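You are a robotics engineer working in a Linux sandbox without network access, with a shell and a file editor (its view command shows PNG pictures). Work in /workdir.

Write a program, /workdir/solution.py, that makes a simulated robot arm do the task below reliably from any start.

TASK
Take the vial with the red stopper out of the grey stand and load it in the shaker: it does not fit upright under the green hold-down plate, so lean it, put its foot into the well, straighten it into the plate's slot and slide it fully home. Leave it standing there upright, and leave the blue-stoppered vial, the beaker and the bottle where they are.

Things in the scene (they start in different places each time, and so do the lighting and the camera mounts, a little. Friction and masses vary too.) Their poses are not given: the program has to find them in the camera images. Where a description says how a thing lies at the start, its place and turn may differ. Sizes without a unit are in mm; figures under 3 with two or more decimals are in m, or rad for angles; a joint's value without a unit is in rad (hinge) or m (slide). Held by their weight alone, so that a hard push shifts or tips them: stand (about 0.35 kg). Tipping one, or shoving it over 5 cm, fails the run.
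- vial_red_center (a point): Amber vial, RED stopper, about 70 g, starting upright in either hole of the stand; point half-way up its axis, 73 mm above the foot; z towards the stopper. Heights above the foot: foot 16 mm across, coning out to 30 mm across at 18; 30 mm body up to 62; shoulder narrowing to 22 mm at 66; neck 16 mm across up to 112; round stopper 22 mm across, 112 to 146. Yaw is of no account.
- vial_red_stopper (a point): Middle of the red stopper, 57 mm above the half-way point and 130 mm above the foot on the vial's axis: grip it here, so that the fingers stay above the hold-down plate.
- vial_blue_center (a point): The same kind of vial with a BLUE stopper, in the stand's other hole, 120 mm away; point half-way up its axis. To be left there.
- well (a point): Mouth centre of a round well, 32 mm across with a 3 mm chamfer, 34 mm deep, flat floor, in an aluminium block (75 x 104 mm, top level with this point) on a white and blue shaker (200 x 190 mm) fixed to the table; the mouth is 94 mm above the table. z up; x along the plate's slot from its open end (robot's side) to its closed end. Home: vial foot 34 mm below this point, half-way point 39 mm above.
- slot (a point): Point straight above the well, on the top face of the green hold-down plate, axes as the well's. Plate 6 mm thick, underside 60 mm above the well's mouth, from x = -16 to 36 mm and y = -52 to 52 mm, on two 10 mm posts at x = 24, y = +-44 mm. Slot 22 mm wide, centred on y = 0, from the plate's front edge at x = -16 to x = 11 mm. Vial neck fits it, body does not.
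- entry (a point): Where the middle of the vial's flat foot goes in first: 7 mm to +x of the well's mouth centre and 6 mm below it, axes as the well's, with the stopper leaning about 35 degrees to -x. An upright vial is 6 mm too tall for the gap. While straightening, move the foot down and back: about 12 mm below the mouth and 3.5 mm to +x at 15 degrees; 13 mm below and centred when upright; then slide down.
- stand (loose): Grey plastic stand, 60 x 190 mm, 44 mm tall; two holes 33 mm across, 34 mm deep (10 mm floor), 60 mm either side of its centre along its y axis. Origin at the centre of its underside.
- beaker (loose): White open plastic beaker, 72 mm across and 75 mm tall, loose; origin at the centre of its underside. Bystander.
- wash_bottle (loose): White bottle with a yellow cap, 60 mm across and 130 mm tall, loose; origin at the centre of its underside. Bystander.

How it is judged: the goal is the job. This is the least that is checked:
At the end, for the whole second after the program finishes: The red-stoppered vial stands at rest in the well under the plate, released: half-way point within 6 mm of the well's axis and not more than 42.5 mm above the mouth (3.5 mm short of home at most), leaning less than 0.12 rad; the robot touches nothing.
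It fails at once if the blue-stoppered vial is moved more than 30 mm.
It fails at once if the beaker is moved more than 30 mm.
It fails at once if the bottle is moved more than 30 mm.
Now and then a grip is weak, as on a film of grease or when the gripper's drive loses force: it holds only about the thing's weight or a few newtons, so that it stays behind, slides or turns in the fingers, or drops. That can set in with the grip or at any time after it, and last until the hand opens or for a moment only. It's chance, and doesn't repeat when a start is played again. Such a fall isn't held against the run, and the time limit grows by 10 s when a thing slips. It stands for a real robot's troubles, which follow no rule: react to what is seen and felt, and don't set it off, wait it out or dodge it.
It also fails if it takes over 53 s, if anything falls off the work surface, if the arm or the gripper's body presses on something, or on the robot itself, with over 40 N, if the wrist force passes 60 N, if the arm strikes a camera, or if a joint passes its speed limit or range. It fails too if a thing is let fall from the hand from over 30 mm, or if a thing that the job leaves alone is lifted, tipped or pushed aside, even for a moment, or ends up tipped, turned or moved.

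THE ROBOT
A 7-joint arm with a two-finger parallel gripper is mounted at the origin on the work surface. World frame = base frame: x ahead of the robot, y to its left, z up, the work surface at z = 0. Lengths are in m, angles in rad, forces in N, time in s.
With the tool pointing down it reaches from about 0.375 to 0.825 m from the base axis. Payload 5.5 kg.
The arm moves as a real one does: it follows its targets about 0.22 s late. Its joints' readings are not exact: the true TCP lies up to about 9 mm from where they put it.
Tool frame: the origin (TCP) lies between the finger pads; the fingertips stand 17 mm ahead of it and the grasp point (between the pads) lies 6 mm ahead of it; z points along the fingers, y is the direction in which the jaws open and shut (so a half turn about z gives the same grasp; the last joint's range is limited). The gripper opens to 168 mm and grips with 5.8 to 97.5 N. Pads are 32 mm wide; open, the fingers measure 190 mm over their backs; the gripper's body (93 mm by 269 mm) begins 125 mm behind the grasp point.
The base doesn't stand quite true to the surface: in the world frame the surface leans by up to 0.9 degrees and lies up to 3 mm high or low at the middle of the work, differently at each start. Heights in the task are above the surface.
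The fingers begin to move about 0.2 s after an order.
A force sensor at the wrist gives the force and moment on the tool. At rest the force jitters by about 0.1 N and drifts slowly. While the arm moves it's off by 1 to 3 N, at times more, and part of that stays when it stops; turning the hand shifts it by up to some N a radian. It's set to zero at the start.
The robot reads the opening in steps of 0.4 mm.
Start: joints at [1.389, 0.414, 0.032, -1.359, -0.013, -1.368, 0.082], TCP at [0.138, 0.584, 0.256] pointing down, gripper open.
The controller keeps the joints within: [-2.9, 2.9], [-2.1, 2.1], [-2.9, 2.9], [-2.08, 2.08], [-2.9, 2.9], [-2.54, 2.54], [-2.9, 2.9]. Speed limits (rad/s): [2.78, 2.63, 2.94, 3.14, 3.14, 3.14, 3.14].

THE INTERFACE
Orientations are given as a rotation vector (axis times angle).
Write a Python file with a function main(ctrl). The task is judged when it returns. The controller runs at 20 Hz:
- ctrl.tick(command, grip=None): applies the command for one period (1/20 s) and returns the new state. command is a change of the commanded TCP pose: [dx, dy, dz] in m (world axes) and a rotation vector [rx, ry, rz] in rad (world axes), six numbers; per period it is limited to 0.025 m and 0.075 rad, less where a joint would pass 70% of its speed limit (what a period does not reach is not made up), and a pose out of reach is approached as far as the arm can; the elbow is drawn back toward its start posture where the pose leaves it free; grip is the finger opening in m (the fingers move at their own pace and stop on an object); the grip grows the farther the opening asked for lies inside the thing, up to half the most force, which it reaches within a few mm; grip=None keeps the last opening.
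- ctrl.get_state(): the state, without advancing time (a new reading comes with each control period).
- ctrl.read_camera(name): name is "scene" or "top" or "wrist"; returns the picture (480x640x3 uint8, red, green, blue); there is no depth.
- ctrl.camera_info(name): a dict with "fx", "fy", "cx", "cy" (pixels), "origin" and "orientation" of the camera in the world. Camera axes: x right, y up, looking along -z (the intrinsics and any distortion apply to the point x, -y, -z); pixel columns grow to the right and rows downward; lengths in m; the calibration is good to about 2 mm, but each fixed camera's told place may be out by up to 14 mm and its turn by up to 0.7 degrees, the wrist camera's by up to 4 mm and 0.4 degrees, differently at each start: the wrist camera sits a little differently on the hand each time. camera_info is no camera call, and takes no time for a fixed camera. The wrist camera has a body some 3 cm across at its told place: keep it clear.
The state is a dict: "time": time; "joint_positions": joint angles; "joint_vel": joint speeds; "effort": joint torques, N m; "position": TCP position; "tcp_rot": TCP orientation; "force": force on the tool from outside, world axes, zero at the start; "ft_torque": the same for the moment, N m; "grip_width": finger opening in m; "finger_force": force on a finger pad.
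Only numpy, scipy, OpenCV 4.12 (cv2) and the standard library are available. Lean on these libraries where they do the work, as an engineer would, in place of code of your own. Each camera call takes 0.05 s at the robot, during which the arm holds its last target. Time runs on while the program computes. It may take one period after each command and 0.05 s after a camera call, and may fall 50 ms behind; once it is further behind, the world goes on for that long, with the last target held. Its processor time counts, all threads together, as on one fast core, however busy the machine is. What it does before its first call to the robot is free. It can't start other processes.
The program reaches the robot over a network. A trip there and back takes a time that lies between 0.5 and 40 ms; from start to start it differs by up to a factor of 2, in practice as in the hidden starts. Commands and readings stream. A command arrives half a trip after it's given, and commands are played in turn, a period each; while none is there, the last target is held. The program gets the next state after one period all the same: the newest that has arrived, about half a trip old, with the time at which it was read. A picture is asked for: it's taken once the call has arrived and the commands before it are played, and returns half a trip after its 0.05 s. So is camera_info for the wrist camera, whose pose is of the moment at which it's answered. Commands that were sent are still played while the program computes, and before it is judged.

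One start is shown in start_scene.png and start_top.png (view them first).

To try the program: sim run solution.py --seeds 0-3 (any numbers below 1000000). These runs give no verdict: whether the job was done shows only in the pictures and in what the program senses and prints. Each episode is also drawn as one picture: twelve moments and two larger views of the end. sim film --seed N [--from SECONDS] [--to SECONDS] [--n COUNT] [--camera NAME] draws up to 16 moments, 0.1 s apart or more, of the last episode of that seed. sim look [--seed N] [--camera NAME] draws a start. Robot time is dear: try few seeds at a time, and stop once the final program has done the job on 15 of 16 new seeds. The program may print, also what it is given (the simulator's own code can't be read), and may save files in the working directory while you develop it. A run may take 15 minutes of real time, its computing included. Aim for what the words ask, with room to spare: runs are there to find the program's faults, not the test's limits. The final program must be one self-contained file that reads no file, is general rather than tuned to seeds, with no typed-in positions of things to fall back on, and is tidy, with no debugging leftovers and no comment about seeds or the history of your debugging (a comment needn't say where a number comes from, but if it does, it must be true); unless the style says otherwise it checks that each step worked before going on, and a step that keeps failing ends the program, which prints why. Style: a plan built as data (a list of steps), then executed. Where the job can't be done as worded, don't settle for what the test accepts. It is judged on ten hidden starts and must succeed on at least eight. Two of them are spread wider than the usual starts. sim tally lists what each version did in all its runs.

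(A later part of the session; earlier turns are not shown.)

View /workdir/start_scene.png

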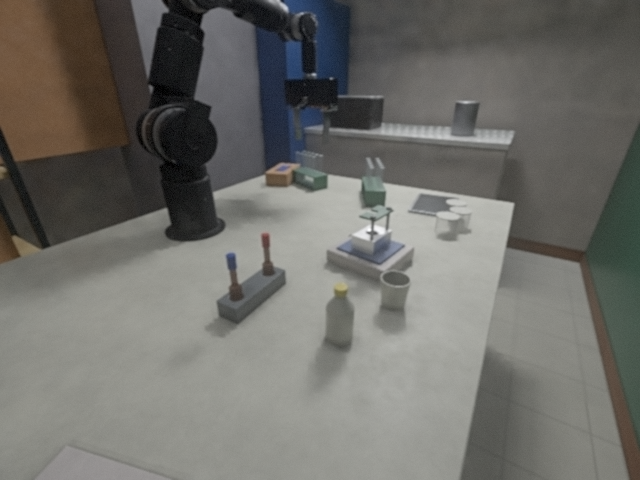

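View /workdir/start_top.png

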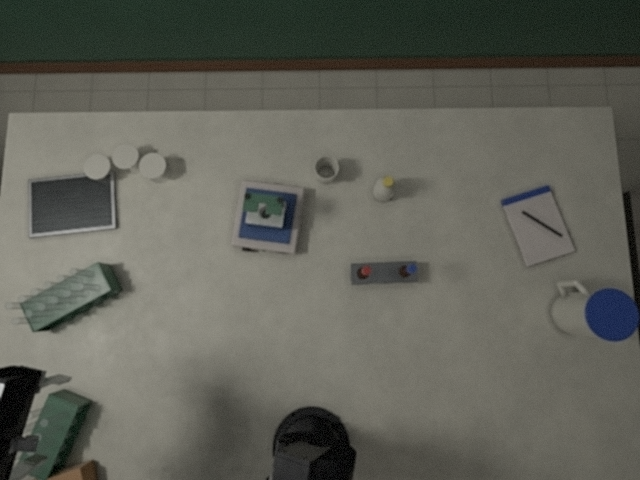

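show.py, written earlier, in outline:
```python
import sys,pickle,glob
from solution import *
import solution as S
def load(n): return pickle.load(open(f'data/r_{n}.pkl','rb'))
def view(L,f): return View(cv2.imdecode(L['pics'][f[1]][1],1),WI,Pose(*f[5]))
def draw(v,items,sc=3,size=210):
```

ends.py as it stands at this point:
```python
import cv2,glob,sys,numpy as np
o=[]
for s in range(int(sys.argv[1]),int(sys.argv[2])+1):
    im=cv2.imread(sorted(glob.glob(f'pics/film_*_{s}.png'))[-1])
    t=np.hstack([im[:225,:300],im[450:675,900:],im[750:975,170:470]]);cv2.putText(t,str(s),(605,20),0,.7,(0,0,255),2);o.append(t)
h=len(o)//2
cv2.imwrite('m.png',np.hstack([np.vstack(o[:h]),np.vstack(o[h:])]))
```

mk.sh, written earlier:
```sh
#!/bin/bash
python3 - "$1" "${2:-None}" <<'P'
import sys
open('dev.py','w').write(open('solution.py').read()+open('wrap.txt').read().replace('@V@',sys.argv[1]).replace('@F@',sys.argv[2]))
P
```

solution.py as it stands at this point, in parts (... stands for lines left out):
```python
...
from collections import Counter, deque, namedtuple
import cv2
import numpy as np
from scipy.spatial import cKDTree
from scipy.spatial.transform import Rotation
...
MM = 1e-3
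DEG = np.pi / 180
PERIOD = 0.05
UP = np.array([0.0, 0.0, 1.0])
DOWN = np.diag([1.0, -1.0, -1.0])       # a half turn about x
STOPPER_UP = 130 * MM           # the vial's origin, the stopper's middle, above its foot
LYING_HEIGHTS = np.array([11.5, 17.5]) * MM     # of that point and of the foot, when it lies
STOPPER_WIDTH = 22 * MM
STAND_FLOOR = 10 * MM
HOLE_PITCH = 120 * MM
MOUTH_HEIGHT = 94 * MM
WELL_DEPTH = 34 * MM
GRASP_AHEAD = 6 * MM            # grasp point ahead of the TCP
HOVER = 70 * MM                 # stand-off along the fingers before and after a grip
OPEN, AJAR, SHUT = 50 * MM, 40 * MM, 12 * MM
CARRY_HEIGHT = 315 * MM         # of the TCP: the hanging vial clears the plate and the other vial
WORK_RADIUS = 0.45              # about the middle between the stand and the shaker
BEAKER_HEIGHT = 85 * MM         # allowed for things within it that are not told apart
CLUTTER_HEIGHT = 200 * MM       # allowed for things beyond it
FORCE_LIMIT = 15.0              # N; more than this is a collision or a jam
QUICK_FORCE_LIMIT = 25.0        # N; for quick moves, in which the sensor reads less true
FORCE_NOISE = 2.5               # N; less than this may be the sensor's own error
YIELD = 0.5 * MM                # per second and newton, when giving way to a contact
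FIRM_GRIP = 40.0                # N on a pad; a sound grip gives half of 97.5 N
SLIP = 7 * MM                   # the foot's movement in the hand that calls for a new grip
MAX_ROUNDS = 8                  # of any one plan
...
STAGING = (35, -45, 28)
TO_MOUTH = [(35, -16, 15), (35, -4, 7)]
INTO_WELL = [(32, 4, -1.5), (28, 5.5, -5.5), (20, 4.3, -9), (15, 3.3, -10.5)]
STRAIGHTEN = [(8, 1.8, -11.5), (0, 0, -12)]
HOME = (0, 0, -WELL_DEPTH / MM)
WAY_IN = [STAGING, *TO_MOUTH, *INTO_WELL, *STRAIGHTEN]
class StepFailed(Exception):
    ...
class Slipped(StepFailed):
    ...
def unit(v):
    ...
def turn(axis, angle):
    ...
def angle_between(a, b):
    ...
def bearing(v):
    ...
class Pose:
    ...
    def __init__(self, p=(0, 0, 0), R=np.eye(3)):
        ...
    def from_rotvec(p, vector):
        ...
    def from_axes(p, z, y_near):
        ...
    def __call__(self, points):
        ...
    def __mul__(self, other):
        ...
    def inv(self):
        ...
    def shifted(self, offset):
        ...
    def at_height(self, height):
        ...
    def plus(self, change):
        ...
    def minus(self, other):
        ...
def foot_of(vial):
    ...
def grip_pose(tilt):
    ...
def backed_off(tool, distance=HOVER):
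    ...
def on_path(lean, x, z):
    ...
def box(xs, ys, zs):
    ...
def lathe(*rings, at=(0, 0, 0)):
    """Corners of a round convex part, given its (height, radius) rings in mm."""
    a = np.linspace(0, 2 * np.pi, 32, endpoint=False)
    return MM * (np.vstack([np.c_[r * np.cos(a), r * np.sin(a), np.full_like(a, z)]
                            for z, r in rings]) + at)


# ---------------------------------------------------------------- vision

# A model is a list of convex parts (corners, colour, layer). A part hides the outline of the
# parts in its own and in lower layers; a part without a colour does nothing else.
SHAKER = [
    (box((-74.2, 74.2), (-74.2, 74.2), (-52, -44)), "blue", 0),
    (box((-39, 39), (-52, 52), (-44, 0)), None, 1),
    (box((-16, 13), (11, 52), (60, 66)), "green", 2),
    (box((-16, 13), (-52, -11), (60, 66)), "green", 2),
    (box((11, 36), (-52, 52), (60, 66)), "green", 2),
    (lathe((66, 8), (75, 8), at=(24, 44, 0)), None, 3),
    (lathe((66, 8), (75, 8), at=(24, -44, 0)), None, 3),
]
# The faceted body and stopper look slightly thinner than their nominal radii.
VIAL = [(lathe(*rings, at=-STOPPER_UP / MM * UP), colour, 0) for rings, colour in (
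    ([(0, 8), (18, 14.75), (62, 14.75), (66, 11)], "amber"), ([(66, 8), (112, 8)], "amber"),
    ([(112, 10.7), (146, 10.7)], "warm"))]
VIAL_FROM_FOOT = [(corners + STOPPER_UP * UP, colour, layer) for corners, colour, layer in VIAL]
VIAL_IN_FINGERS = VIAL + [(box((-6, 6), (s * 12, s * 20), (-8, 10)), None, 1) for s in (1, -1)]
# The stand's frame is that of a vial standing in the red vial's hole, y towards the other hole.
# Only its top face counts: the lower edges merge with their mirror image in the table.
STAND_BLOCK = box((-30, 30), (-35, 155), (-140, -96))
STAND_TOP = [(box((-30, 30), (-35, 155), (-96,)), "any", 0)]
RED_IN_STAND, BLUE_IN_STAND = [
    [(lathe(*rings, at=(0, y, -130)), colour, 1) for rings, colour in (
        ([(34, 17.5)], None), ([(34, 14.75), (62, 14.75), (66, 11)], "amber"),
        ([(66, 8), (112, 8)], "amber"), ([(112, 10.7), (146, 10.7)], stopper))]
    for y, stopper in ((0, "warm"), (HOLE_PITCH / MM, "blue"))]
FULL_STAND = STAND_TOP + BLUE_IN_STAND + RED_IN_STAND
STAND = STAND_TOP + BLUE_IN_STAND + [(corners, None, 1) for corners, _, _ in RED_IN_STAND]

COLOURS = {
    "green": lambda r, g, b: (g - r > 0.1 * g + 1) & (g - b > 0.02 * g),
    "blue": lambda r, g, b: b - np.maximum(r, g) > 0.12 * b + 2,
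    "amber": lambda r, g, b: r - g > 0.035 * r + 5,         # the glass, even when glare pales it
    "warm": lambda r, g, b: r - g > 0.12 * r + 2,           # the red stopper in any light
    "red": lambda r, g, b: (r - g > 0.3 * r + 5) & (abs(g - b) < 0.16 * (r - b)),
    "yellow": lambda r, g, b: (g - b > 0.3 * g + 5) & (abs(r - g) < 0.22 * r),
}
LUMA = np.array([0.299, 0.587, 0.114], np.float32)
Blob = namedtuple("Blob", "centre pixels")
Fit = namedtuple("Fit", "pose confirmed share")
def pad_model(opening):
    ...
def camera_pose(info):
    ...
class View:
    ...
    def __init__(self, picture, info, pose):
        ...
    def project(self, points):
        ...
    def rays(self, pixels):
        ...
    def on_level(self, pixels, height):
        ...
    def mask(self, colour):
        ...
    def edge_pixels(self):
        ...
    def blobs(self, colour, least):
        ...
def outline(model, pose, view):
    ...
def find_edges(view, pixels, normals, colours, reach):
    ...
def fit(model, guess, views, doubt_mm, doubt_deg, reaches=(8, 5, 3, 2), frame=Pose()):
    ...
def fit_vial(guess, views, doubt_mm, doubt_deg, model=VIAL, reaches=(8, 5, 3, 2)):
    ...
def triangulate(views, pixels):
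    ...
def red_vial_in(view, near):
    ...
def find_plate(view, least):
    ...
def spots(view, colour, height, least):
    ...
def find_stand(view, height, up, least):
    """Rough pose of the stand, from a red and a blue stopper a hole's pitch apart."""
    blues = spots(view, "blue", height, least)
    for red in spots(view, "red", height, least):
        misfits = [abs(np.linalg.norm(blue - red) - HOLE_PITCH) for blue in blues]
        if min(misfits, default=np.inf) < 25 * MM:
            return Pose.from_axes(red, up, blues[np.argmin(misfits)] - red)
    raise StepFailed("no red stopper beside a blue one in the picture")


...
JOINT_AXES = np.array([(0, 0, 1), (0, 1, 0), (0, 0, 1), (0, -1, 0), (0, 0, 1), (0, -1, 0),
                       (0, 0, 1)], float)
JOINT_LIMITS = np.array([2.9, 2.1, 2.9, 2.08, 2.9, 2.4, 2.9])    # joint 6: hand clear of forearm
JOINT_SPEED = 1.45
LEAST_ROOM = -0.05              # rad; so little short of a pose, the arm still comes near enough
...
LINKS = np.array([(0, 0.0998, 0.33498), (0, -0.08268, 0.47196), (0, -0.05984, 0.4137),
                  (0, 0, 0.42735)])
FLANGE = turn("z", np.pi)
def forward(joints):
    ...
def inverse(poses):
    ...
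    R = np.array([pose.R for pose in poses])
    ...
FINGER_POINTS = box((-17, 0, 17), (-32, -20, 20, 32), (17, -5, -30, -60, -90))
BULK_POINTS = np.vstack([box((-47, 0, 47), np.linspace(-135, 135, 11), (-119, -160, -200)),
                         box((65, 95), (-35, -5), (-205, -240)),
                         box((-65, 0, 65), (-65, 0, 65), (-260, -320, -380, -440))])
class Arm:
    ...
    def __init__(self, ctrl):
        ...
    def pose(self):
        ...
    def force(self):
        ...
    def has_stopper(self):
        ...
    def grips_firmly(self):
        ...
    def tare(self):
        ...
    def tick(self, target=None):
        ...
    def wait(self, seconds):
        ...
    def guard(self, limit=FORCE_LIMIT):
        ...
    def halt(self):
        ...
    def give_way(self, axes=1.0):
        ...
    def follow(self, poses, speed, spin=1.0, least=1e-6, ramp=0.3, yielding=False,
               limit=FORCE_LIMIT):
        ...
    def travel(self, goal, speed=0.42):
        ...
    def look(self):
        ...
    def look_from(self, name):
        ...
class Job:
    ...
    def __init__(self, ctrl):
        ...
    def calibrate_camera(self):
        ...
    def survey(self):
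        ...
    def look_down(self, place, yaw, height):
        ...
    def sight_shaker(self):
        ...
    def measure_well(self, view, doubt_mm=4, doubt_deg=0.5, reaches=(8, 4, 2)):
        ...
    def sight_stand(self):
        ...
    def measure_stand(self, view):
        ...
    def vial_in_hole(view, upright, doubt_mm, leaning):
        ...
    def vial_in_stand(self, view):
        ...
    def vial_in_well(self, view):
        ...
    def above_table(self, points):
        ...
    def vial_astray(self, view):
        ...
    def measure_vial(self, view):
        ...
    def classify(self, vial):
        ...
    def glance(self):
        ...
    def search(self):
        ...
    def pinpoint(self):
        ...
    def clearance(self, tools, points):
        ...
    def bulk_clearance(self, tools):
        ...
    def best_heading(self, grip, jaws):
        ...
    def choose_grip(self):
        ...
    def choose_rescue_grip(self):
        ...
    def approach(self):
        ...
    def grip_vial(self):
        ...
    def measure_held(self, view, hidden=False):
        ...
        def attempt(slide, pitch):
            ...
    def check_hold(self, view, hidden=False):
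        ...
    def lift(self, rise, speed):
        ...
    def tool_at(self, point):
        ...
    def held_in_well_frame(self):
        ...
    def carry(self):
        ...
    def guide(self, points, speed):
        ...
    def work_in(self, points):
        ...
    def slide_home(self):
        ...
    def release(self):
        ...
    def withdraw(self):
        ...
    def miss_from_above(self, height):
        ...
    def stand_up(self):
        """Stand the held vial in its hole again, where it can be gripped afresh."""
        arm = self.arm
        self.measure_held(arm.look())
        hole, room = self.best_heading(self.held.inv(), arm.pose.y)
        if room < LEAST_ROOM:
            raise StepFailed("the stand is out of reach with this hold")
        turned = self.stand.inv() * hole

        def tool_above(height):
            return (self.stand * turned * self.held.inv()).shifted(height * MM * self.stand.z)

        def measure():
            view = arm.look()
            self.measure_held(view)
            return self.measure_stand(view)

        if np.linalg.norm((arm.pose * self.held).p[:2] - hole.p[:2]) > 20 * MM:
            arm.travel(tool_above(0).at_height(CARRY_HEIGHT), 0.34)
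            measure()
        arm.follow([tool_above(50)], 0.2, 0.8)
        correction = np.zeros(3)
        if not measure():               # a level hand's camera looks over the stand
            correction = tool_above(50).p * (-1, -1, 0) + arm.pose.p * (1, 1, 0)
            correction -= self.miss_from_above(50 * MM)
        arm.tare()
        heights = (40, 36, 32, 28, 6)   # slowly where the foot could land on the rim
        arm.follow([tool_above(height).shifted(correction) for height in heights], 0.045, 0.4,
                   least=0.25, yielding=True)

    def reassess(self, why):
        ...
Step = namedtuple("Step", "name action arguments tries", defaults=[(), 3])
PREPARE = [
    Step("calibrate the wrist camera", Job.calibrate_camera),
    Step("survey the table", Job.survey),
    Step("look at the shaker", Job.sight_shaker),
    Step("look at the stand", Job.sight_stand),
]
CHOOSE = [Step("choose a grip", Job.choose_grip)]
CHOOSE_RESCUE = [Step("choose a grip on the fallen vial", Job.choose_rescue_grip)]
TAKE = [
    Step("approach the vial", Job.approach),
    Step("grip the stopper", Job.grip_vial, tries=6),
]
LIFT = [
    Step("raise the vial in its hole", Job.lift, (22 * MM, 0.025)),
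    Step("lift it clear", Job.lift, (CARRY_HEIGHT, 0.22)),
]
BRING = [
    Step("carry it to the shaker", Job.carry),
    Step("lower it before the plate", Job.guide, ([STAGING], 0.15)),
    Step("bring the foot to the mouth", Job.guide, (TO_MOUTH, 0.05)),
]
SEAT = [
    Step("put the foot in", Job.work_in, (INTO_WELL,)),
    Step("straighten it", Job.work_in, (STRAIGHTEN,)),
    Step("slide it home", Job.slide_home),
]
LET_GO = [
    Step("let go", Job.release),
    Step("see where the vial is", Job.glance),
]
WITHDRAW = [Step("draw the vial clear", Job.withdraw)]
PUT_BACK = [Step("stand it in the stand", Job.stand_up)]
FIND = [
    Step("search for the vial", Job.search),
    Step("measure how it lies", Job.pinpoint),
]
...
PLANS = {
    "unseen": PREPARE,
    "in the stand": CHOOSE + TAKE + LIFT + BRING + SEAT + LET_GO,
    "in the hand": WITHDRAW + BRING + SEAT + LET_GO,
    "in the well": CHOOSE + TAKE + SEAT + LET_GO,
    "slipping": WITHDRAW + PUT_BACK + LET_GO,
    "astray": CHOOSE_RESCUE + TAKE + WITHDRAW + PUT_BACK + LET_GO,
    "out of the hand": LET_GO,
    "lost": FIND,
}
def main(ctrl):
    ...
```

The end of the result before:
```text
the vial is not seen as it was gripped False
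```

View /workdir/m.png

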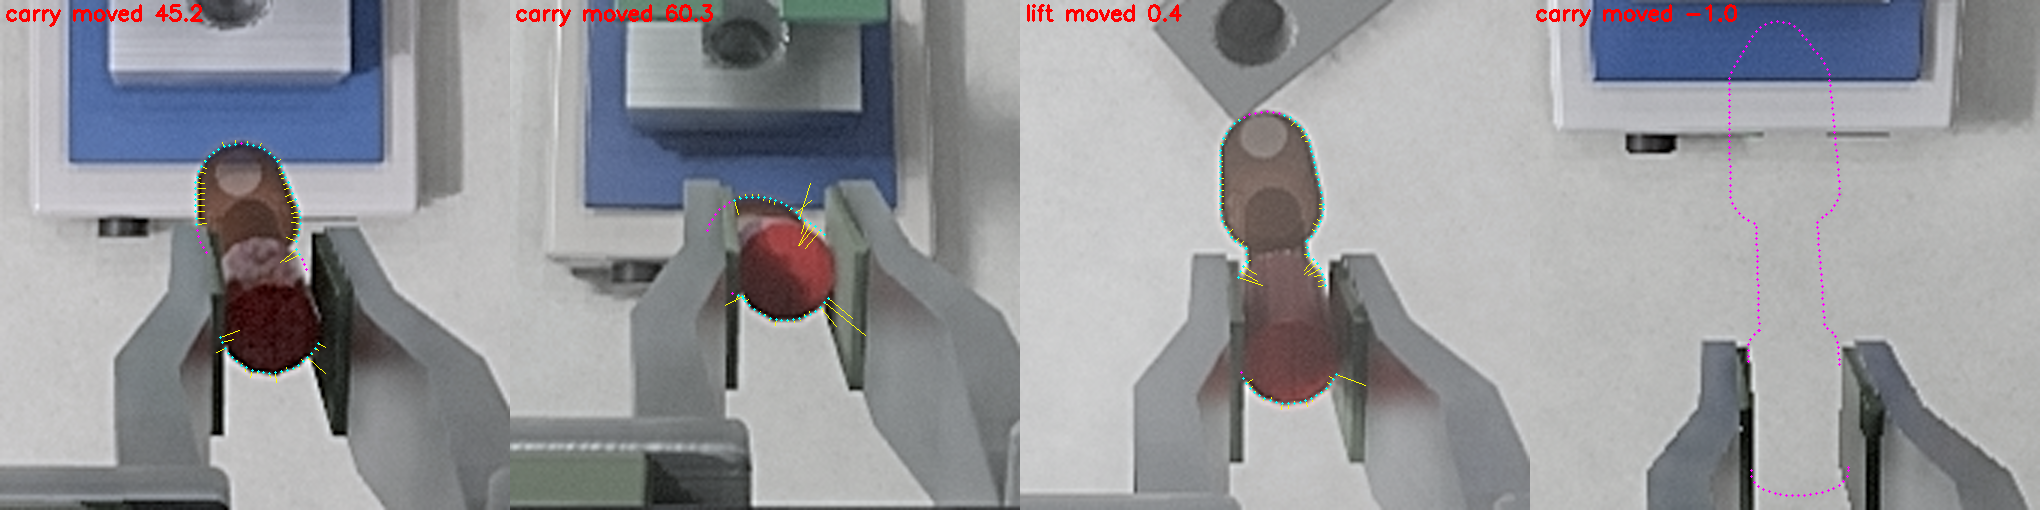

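```bash
cd /workdir && python3 - <<'E'
s=open('solution.py').read()
a='''            correction = tool_above(50).p * (-1, -1, 0) + arm.pose.p * (1, 1, 0)
            correction -= self.miss_from_above(50 * MM)
'''
assert a in s
s=s.replace(a,'''            correction = (arm.pose.p - tool_above(50).p) * (1, 1, 0) - self.miss_from_above(50 * MM)
''')
open('solution.py','w').write(s)
E
./mk.sh 1; sim run dev.py --seeds 104 | cut -c1-170; ./mk.sh 1 "_F(('carry',0.35,26,.5))"; sim run dev.py --seeds 104; sim tally | tail -3
```

```text
seed 104: ran (26.74 s, 0.13 s of it while the program computed)
  peaks (forces smoothed over 0.04 s; joint_speed as a share of its limit): {'wrist_N': 11.79, 'joint_speed': 0.45}
  printed:
    0.0 look at the shaker           Fmax [ 1.5 -3.2 -1.7] shares shaker 0.89
    2.6 look at the stand            Fmax [0.7 3.4 2.4] shares stand 0.93
    4.3 approach the vial            Fmax [-1.3 -1.7 -1.4] shares foot 0.72 stand 0.89
    5.8 grip the stopper             Fmax [-0.4 -0.9  1.4] give [0. 0. 0.] foot [ -66.  -273.3  -85.7] shares foot 0.67 stand 0.88
    8.1 raise the vial in its hole   Fmax [-0.6 -0.7 -1.2] give [0. 0. 0.] foot [ -66.3 -273.7  -62.8] shares held 0.77
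    9.7 lift it clear                Fmax [-1.  -1.5 -1.6] give [0. 0. 0.] foot [ -70.1 -273.6   84.6] shares held 0.78
    11.1 carry it to the shaker       Fmax [-2.8  1.5 -0.5] give [0. 0. 0.] foot [-46.3   0.3 112. ] shares held 0.81 shaker 0.65
    13.1 lower it before the plate    Fmax [-0.1 -0.1 -1.8] give [0. 0. 0.] foot [-45.    0.6  29. ] shares held 0.91 shaker 0.83
    14.5 bring the foot to the mouth  Fmax [ 0.3 -0.8  0.9] give [0. 0. 0.] foot [-2.5 -2.   7.6] shares held 0.84 shaker 0.71
    16.3 put the foot in              Fmax [-1.2 -0.7 -0.3] give [0. 0. 0.] foot [  3.3  -1.7 -11.7] shares shaker 0.81
    18.8 straighten it                Fmax [-1.  -0.3 -0.3] give [0. 0. 0.] foot [ -2.    0.3 -12.3] shares shaker 0.64
    20.7 slide it home                Fmax [-1.3 -0.6 11.4] give [0. 0. 0.] foot [  0.5   0.2 -35.6] shares 
    24.0 let go                       Fmax [-1.4 -0.5 12. ] shares 
    done: the vial stands home in the well
    end 25.3 data/r_5c2e1e.pkl
seed 104 drawn, picture: /workdir/pics/film_50_104.png
1 run
seed 104: stopped at 53.00 s: out of time (53.0 s, 0.53 s of it while the program computed)
  peaks (forces smoothed over 0.04 s; joint_speed as a share of its limit): {'wrist_N': 6.89, 'joint_speed': 0.45}
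  printed:
    FAULT ('carry', 0.35, 26, 0.5)
    0.0 look at the shaker           Fmax [ 1.5 -3.2 -1.7] shares shaker 0.89
    2.6 look at the stand            Fmax [0.7 3.4 2.4] shares stand 0.93
    4.3 approach the vial            Fmax [-1.3 -1.7 -1.4] shares foot 0.72 stand 0.89
    5.8 grip the stopper             Fmax [-0.4 -0.9  1.4] give [0. 0. 0.] foot [ -66.  -273.3  -85.7] shares foot 0.67 stand 0.88
    8.1 raise the vial in its hole   Fmax [-0.6 -0.7 -1.2] give [0. 0. 0.] foot [ -66.3 -273.7  -62.8] shares held 0.77
    9.7 lift it clear                Fmax [-1.  -1.5 -1.6] give [0. 0. 0.] foot [ -70.1 -273.6   84.6] shares held 0.78
    11.1 carry it to the shaker       Fmax [-3.5  8.1 -0.3] give [0. 0. 0.] foot [ -48.3 -228.    87.2] shares 
    'carry it to the shaker' failed: the grip has weakened
    12.4 let go                       Fmax [-0.4 -0.7  0.1] shares 
    12.9 search for the vial          Fmax [-1.4 -3.4 -2.5] shares 
    14.3 measure how it lies          Fmax [-1.1 -4.4  0.8] shares vial 0.94
    16.9 approach the vial            Fmax [-0.4  0.5  3.1] shares vial 0.96
    20.4 grip the stopper             Fmax [ 0.1 -0.9  2. ] give [0. 0. 0.] foot [ -72.3 -155.2  -77.8] shares vial 0.92
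    24.0 draw the vial clear          Fmax [-1.3 -0.4 -2.6] give [0. 0. 0.] foot [ -78.  -154.7  209.7] shares 
    25.9 stand it in the stand        Fmax [ 2.8 -0.8 -2.1] give [0. 0. 0.] foot [ -64.1 -275.   -78.6] shares held 0.94 stand 0.34
    32.2 let go                       Fmax [ 1.4  0.2 -2. ] shares 
    33.6 approach the vial            Fmax [-2.5 -0.6 -2.4] shares foot 0.83 stand 0.89
    36.4 grip the stopper             Fmax [ 1.6 -0.4  0.6] give [0. 0. 0.] foot [ -71.1 -276.1  -85.5] shares foot 0.80 stand 0.91
    38.6 raise the vial in its hole   Fmax [ 0.9  0.1 -1.3] give [0. 0. 0.] foot [ -70. -277.  -63.] shares held 0.89
    40.2 lift it clear                Fmax [ 1.3 -1.2 -2.3] give [0. 0. 0.] foot [ -73.9 -276.6   84.2] shares held 0.86
    41.7 carry it to the shaker       Fmax [-1.1 -2.9  0.5] give [0. 0. 0.] foot [-46.    0.2 110.9] shares held 0.83 shaker 0.66
    43.6 lower it before the plate    Fmax [0.5 2.  2.2] give [0. 0. 0.] foot [-45.4   0.5  29.1] shares held 0.93 shaker 0.82
    44.9 bring the foot to the mouth  Fmax [-1.   0.4 -0.1] give [0. 0. 0.] foot [-2.3 -2.3  7.5] shares held 0.81 shaker 0.74
    46.7 put the foot in              Fmax [ 0.2 -1.2 -0.6] give [0. 0. 0.] foot [  3.1  -1.5 -11.2] shares shaker 0.82
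    49.2 straighten it                Fmax [-0.6  0.6  0.6] give [0. 0. 0.] foot [ -2.1   0.3 -12.5] shares shaker 0.60
    51.1 slide it home                Fmax [-1.5 -1.3  0.7] give [0. 0. 0.] foot [ -0.    1.3 -27.7] shares 
    .shifted(arm.give_way((1, 1, 0)) - speed * PERIOD * self.well.z))
        ~~~~~~~~^^^^^^^^^^^^^^^^^^^^^^^^^^^^^^^^^^^^^^^^^^^^^^^^^^^^^^^^^^^^^^^^^^^^^^^^^^^^
      File "/workdir/dev.py", line 498, in tick
        self.state = self.ctrl.tick(target.minus(self.target), self.opening)
                     ~~~~~~~~~~~~~~^^^^^^^^^^^^^^^^^^^^^^^^^^^^^^^^^^^^^^^^^
      File "/workdir/dev.py", line 1185, in tick
        st=s.c.tick(cmd,g);s.t=st['time'];_LOG['ticks'].append((np.array(cmd),g,st,s.step));return st
    Over: ended
    
    end 53.0 data/r_44d828.pkl
seed 104 drawn, picture: /workdir/pics/film_51_104.png
1 run
version 20, dev.py: 1 runs, on seeds 104; peak wrist force 12 N, highest fall 0 mm, largest shift of a thing to be left alone 0 mm
version 21, dev.py: 1 runs, on seeds 104; peak wrist force 7 N, highest fall 126 mm, largest shift of a thing to be left alone 5 mm
The program as it stands hasn't run.
```

```bash
cd /workdir && cat > t20.py <<'E'
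from show import *
seen=set();R=[]
for fn in sorted(glob.glob('data/r_*.pkl')):
    L=pickle.load(open(fn,'rb'))
    try: f=[f for f in L['fits'] if f[0]=='stand'][0];w=[f for f in L['fits'] if f[0]=='shaker'][0]
    except IndexError: continue
    k=tuple((f[3][0]*100).round()[:2])
    if k in seen: continue
    seen.add(k);st=Pose(*f[3]);we=Pose(*w[3])
    top=[p for p in L['pics'] if p[0]=='top'][0];i=L['info']['top'];vt=View(cv2.imdecode(top[1],1),i,camera_pose(i));out=[]
    for v,items in ((vt,(('red',st.p),('blue',st((0,.12,0))),('green',we((.02,0,.066))))),(view(L,f),(('red',st.p),('blue',st((0,.12,0))))),(view(L,w),(('green',we((.02,0,.066))),))):
        for c,p in items:
            b=min(v.blobs(c,2),key=lambda b:np.linalg.norm(b.centre-v.project(p)));r,g,bb=np.median(v.rgb[b.pixels[:,1],b.pixels[:,0]],0)
            m={'red':(r-g)/(.3*r+5),'blue':(bb-max(r,g))/(.12*bb+2),'green':min((g-r)/(.1*g+1),(g-bb)/(.02*g))}[c]
            out+=[len(b.pixels),m]
    R.append(out)
np.set_printoptions(precision=2);print(len(R),'cols: top red, blue, green; wrist red, blue, green (area, margin)');print(np.percentile(R,[0,10,50],axis=0))
E
python3 t20.py
```

```text
25 cols: top red, blue, green; wrist red, blue, green (area, margin)
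[[   6.      1.06   64.      1.64  464.      1.66  463.      1.43  592.      2.57 5351.      2.1 ]
 [  22.2     1.14   78.8     1.77  493.4     1.76  483.6     1.51  621.      2.73 5658.6     2.34]
 [  51.      1.32   94.      2.04  558.      2.12  549.      1.68  676.      3.05 5867.      2.56]]
```

```bash
cd /workdir && cat > t21.py <<'E'
from show import *
seen=set();R=[]
for fn in sorted(glob.glob('data/r_*.pkl')):
    L=pickle.load(open(fn,'rb'))
    try: f=[f for f in L['fits'] if f[0]=='stand'][0]
    except IndexError: continue
    k=tuple((f[3][0]*100).round()[:2])
    if k in seen: continue
    seen.add(k);st=Pose(*f[3])
    top=[p for p in L['pics'] if p[0]=='top'][0];i=L['info']['top'];vt=View(cv2.imdecode(top[1],1),i,camera_pose(i))
    R.append((fn[7:13],vt,st))
pickle.dump(R,open('data/tops.pk','wb'))
o=[]
for n,v,st in R:
    near=lambda c:min(v.blobs(c,2),key=lambda b:np.linalg.norm(b.centre-v.project(st.p)))
    a=len(near('red').pixels);c=v.project(st((0,.06,0))).astype(int)
    im=cv2.resize(np.clip(v.rgb[c[1]-45:c[1]+45,c[0]-45:c[0]+45,::-1],0,255).astype(np.uint8),None,fx=5,fy=5,interpolation=cv2.INTER_NEAREST);cv2.putText(im,'%s %d'%(n,a),(5,20),0,.7,(0,0,255),2)
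    b=near('red');o.append((a,im,n,np.median(v.rgb[b.pixels[:,1],b.pixels[:,0]],0),len(near('warm').pixels),1e3*np.linalg.norm((v.on_level(b.centre,.14)-st.p)[:2]),1e3*np.linalg.norm((v.on_level(near('warm').centre,.14)-st.p)[:2])))
o.sort(key=lambda x:x[0]);sheet([x[1] for x in o[:8]],4)
for x in o: print(x[0],x[2],x[3],x[4],'%.0f %.0f'%x[5:])
E
python3 t21.py
```

View /workdir/m.png

```text
6 47733b [92.9 58.  59.5] 104 23 20
14 859b4d [95.5 58.8 59.9] 114 12 16
19 2383bd [95.2 58.8 59.3] 118 10 7
27 bcefaf [120.4  70.3  70.9] 126 13 11
33 901a30 [104.5  59.   60.6] 141 18 12
37 6ef29a [93.5 53.  53.4] 146 16 14
39 0b6f3d [89.7 47.6 47.6] 181 9 9
40 44d828 [104.2  56.4  56.1] 134 8 12
40 67b21b [94.9 52.4 54.1] 158 2 4
46 7eb02e [97.9 50.6 51.2] 142 12 12
49 64b924 [88.3 46.9 47. ] 177 13 9
50 7c5fce [106.4  56.   57. ] 152 14 10
51 2d15cd [83.6 44.1 43.1] 183 14 16
51 3fad9e [83.6 44.1 43.1] 183 12 16
52 28e8ed [104.   58.3  60. ] 167 9 11
54 24bcca [91.5 48.2 48.1] 156 12 9
55 9a293d [98.7 54.7 54. ] 177 15 18
58 2499ac [91.  47.1 46.4] 191 7 15
61 c250f8 [87.3 44.9 44. ] 153 17 19
62 9eeb90 [95.4 48.2 47.6] 212 17 12
65 231994 [90.4 48.3 49.1] 191 12 12
65 34291a [97.4 52.  53.4] 175 19 16
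65 c46e9d [100.6  53.6  53.7] 150 17 18
71 0bd57d [95.1 50.3 49.8] 208 9 15
75 bff5f5 [100.1  52.   54.1] 192 16 13
```

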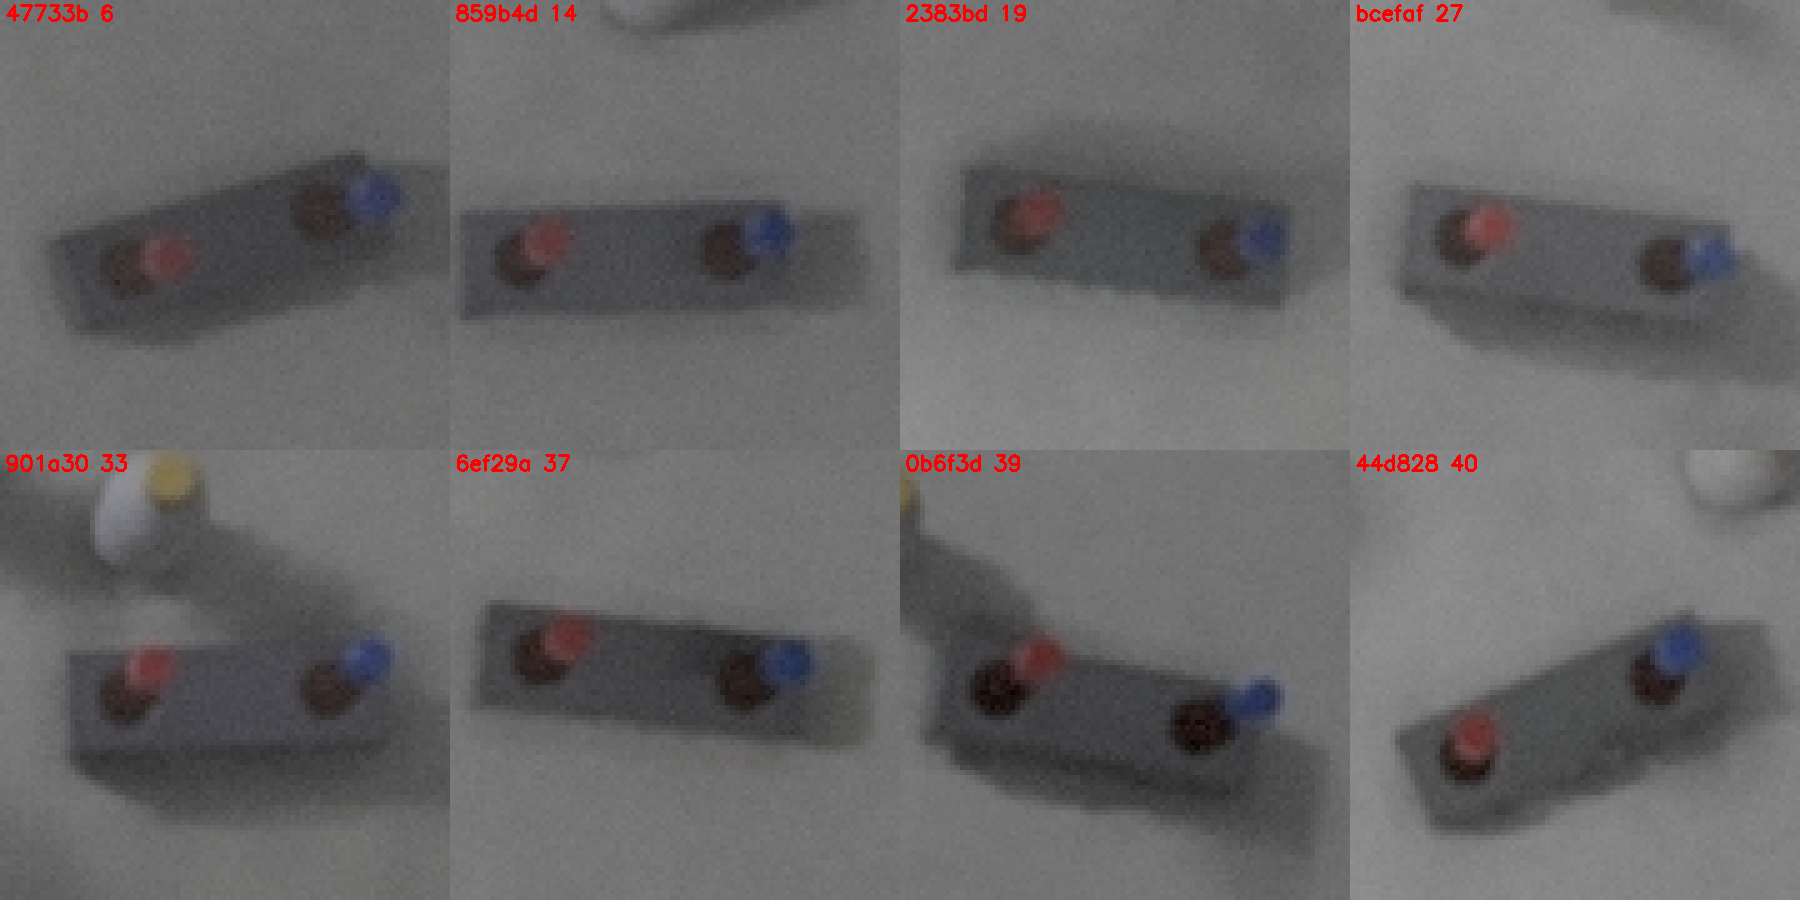

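```bash
cd /workdir && python3 - <<'E'
s=open('solution.py').read()
def rep(a,b):
    global s
    assert s.count(a)==1,a
    s=s.replace(a,b)
rep("(r - g > 0.3 * r + 5) & (abs","(r - g > 0.23 * r + 7) & (abs")
rep('''    for red in spots(view, "red", height, least):''','''    for red in spots(view, "red", height, least) + spots(view, "warm", height, least):''')
open('solution.py','w').write(s)
E
python3 t20.py; cat > t22.py <<'E'
from show import *
seen=set();out={}
def pale(im,k):
    g=im.astype(np.float32)@LUMA;return (g[...,None]+(im-g[...,None])*k).clip(0,255).astype(np.uint8)
for fn in sorted(glob.glob('data/r_*.pkl')):
    L=pickle.load(open(fn,'rb'))
    try: f=[f for f in L['fits'] if f[0]=='stand'][0];w=[f for f in L['fits'] if f[0]=='shaker'][0]
    except IndexError: continue
    k=tuple((f[3][0]*100).round()[:2])
    if k in seen: continue
    seen.add(k);st=Pose(*f[3]);we=Pose(*w[3]);top=[p for p in L['pics'] if p[0]=='top'][0];i=L['info']['top']
    for k in (1,.8,.65):
        vt=View(pale(cv2.imdecode(top[1],1),k),i,camera_pose(i));vs=View(pale(cv2.imdecode(L['pics'][f[1]][1],1),k),WI,Pose(*f[5]));vw=View(pale(cv2.imdecode(L['pics'][w[1]][1],1),k),WI,Pose(*w[5]))
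        def T(g):
            try: return g()*1e3
            except StepFailed: return 999
        d=lambda a,b:np.linalg.norm((a.p-b.p)[:2])
        out.setdefault(k,[]).append([T(lambda:d(find_stand(vt,.14,UP,6),st)),T(lambda:d(find_plate(vt,60),we)),T(lambda:d(fit(FULL_STAND,find_stand(vs,f[2][0][2],we.z,100),[vs],10,(.5,.5,3),(10,6,4,3,2)).pose,st)),T(lambda:d(fit(SHAKER,find_plate(vw,1000),[vw],10,(1.5,1.5,5),(12,8,5,3,2)).pose,we))])
for k,A in out.items(): A=np.array(A);print(k,'worst mm: top stand, top plate, wrist stand, wrist well',A.max(0),'misses',(A>40).sum(0))
E
python3 t22.py
```

```text
25 cols: top red, blue, green; wrist red, blue, green (area, margin)
[[  21.      1.04   64.      1.64  464.      1.66  514.      1.41  592.      2.57 5351.      2.1 ]
 [  39.      1.11   78.8     1.77  493.4     1.76  536.      1.5   621.      2.73 5658.6     2.34]
 [  66.      1.25   94.      2.04  558.      2.12  617.      1.65  676.      3.05 5867.      2.56]]
1 worst mm: top stand, top plate, wrist stand, wrist well [23.4 23.9  3.6  0. ] misses [0 0 0 0]
0.8 worst mm: top stand, top plate, wrist stand, wrist well [21.1 24.2  3.7  0.1] misses [0 0 0 0]
0.65 worst mm: top stand, top plate, wrist stand, wrist well [21.9 24.8  3.8  0.1] misses [0 0 0 0]
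```

```bash
cd /workdir && awk 'length>100{print NR": "$0}' solution.py; grep -n "MAX_FAILURES" solution.py; sim run solution.py --seeds 200-203; sim tally | tail -1
```

```text
seed 200: ran (29.02 s, 0.33 s of it while the program computed)
  peaks (forces smoothed over 0.04 s; joint_speed as a share of its limit): {'wrist_N': 10.67, 'joint_speed': 0.28}
  printed:
    done: the vial stands home in the well
seed 201: ran (28.47 s, 0.38 s of it while the program computed)
  peaks (forces smoothed over 0.04 s; joint_speed as a share of its limit): {'wrist_N': 13.52, 'joint_speed': 0.32}
  printed:
    done: the vial stands home in the well
seed 202: ran (26.43 s, 0.17 s of it while the program computed)
  peaks (forces smoothed over 0.04 s; joint_speed as a share of its limit): {'wrist_N': 11.9, 'joint_speed': 0.48}
  printed:
    done: the vial stands home in the well
seed 203: ran (27.66 s, 0.36 s of it while the program computed)
  peaks (forces smoothed over 0.04 s; joint_speed as a share of its limit): {'wrist_N': 11.51, 'joint_speed': 0.43}
  printed:
    done: the vial stands home in the well
seed 200 drawn, picture: /workdir/pics/film_55_200.png
seed 201 drawn, picture: /workdir/pics/film_55_201.png
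seed 202 drawn, picture: /workdir/pics/film_55_202.png
seed 203 drawn, picture: /workdir/pics/film_55_203.png
4 run
version 22, solution.py as it stands: 4 runs, on seeds 200-203; peak wrist force 14 N, highest fall 0 mm, largest shift of a thing to be left alone 1 mm
```

```bash
cd /workdir && sim run solution.py --seeds 204-207 | grep -v drawn; sim tally | tail -1; python3 ends.py 200 207
```

View /workdir/m.png

```text
seed 204: ran (28.44 s, 0.31 s of it while the program computed)
  peaks (forces smoothed over 0.04 s; joint_speed as a share of its limit): {'wrist_N': 10.57, 'joint_speed': 0.31}
  printed:
    done: the vial stands home in the well
seed 205: ran (28.07 s, 0.22 s of it while the program computed)
  peaks (forces smoothed over 0.04 s; joint_speed as a share of its limit): {'wrist_N': 10.23, 'joint_speed': 0.33}
  printed:
    done: the vial stands home in the well
seed 206: ran (28.01 s, 0.4 s of it while the program computed)
  peaks (forces smoothed over 0.04 s; joint_speed as a share of its limit): {'wrist_N': 11.75, 'joint_speed': 0.45}
  printed:
    done: the vial stands home in the well
seed 207: ran (27.75 s, 0.34 s of it while the program computed)
  peaks (forces smoothed over 0.04 s; joint_speed as a share of its limit): {'wrist_N': 10.41, 'joint_speed': 0.32}
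  printed:
    done: the vial stands home in the well
4 run
version 22, solution.py as it stands: 8 runs, on seeds 200-207; peak wrist force 14 N, highest fall 0 mm, largest shift of a thing to be left alone 2 mm
```

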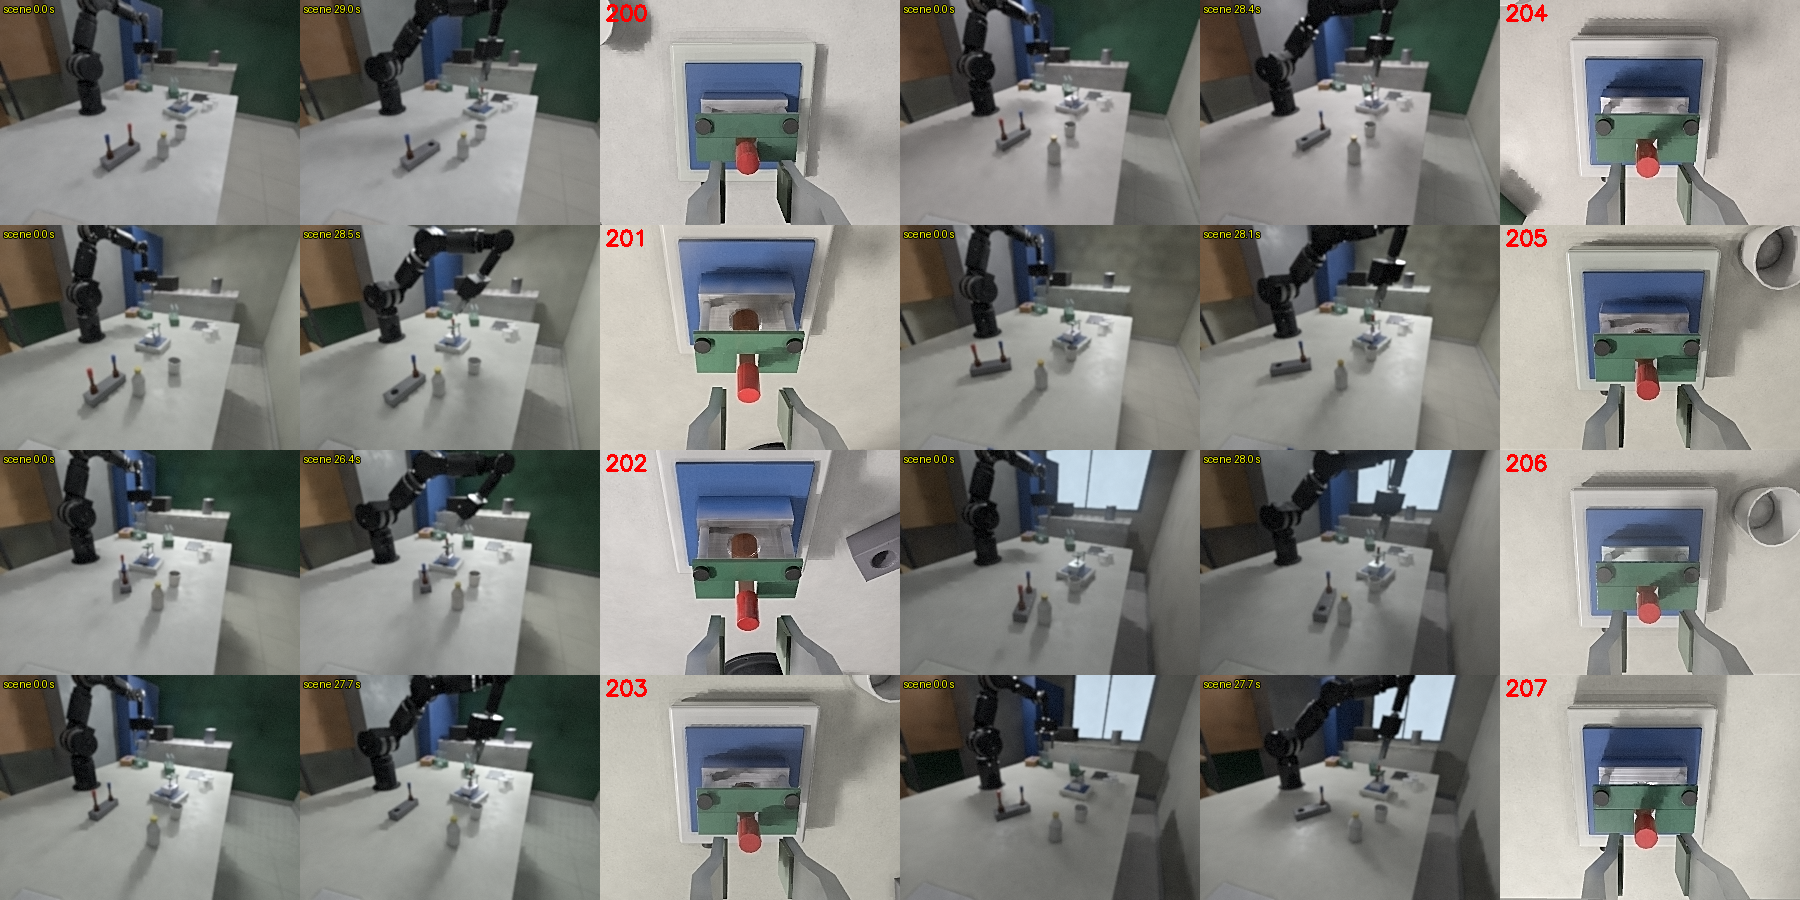

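```bash
cd /workdir && sim run solution.py --seeds 208-211 | grep -v drawn; sim tally | tail -1
```

```text
seed 208: ran (28.57 s, 0.37 s of it while the program computed)
  peaks (forces smoothed over 0.04 s; joint_speed as a share of its limit): {'wrist_N': 9.95, 'joint_speed': 0.41}
  printed:
    done: the vial stands home in the well
seed 209: ran (28.26 s, 0.51 s of it while the program computed)
  peaks (forces smoothed over 0.04 s; joint_speed as a share of its limit): {'wrist_N': 10.98, 'joint_speed': 0.47}
  printed:
    done: the vial stands home in the well
seed 210: ran (30.18 s, 0.23 s of it while the program computed)
  peaks (forces smoothed over 0.04 s; joint_speed as a share of its limit): {'wrist_N': 13.39, 'joint_speed': 0.46}
  printed:
    done: the vial stands home in the well
seed 211: ran (28.17 s, 0.36 s of it while the program computed)
  peaks (forces smoothed over 0.04 s; joint_speed as a share of its limit): {'wrist_N': 7.2, 'joint_speed': 0.38}
  printed:
    done: the vial stands home in the well
4 run
version 22, solution.py as it stands: 12 runs, on seeds 200-211; peak wrist force 14 N, highest fall 0 mm, largest shift of a thing to be left alone 2 mm
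```

```bash
cd /workdir && sim run solution.py --seeds 212-215 | grep -v drawn; sim tally; python3 ends.py 208 215
```

View /workdir/m.png

```text
seed 212: ran (26.47 s, 0.16 s of it while the program computed)
  peaks (forces smoothed over 0.04 s; joint_speed as a share of its limit): {'wrist_N': 13.37, 'joint_speed': 0.39}
  printed:
    done: the vial stands home in the well
seed 213: ran (28.19 s, 0.17 s of it while the program computed)
  peaks (forces smoothed over 0.04 s; joint_speed as a share of its limit): {'wrist_N': 10.67, 'joint_speed': 0.3}
  printed:
    done: the vial stands home in the well
seed 214: ran (27.57 s, 0.47 s of it while the program computed)
  peaks (forces smoothed over 0.04 s; joint_speed as a share of its limit): {'wrist_N': 11.27, 'joint_speed': 0.35}
  printed:
    done: the vial stands home in the well
seed 215: ran (29.87 s, 0.52 s of it while the program computed)
  peaks (forces smoothed over 0.04 s; joint_speed as a share of its limit): {'wrist_N': 8.44, 'joint_speed': 0.28}
  printed:
    done: the vial stands home in the well
4 run
versions 1-10: 22 runs
version 11, dev.py: 1 runs, on seeds 13; peak wrist force 10 N, highest fall 0 mm, largest shift of a thing to be left alone 3 mm
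version 12, dev.py: 8 runs, on seeds 20-27; peak wrist force 12 N, highest fall 18 mm, largest shift of a thing to be left alone 7 mm
version 13, dev.py: 4 runs, on seeds 23,30-32; peak wrist force 17 N, highest fall 131 mm, largest shift of a thing to be left alone 7 mm
version 14, dev.py: 2 runs, on seeds 40-41; peak wrist force 11 N, highest fall 0 mm, largest shift of a thing to be left alone 1 mm
version 15, dev.py: 1 runs, on seeds 42; peak wrist force 6 N, highest fall 67 mm, largest shift of a thing to be left alone 2 mm
version 16, dev.py: 1 runs, on seeds 4; peak wrist force 9 N, highest fall 0 mm, largest shift of a thing to be left alone 1 mm
version 17, dev.py: 1 runs, on seeds 11; peak wrist force 9 N, highest fall 0 mm, largest shift of a thing to be left alone 0 mm
version 18, solution.py: 8 runs, on seeds 100-107; peak wrist force 46 N, highest fall 2 mm, largest shift of a thing to be left alone 24 mm
version 19, dev.py: 1 runs, on seeds 104; peak wrist force 3 N, highest fall 2 mm, largest shift of a thing to be left alone 9 mm
version 20, dev.py: 1 runs, on seeds 104; peak wrist force 12 N, highest fall 0 mm, largest shift of a thing to be left alone 0 mm
version 21, dev.py: 1 runs, on seeds 104; peak wrist force 7 N, highest fall 126 mm, largest shift of a thing to be left alone 5 mm
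version 22, solution.py as it stands: 16 runs, on seeds 200-215; peak wrist force 14 N, highest fall 0 mm, largest shift of a thing to be left alone 2 mm
```

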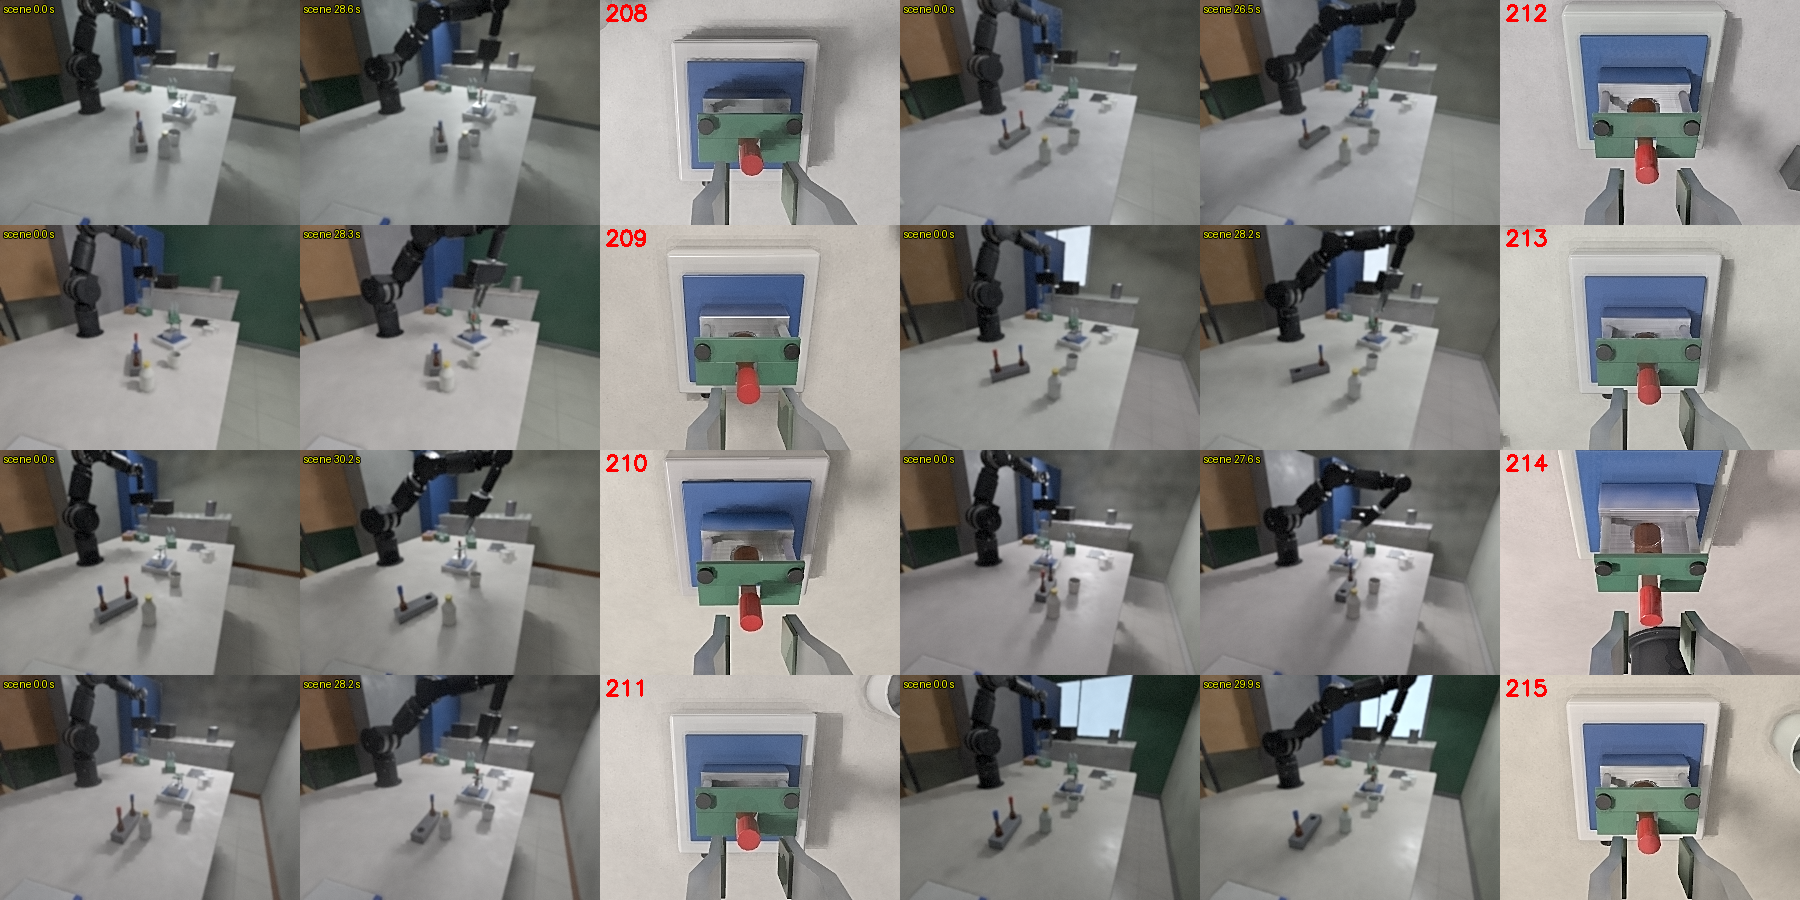

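```bash
cd /workdir && grep -niE "seed|debug|open\(|pickle|todo" solution.py; grep -n "^import\|^from" solution.py; wc -l solution.py; sim tally | tail -1
```

```text
9:from collections import Counter, deque, namedtuple
11:import cv2
12:import numpy as np
13:from scipy.spatial import cKDTree
14:from scipy.spatial.transform import Rotation
1164 solution.py
version 22, solution.py as it stands: 16 runs, on seeds 200-215; peak wrist force 14 N, highest fall 0 mm, largest shift of a thing to be left alone 2 mm
```

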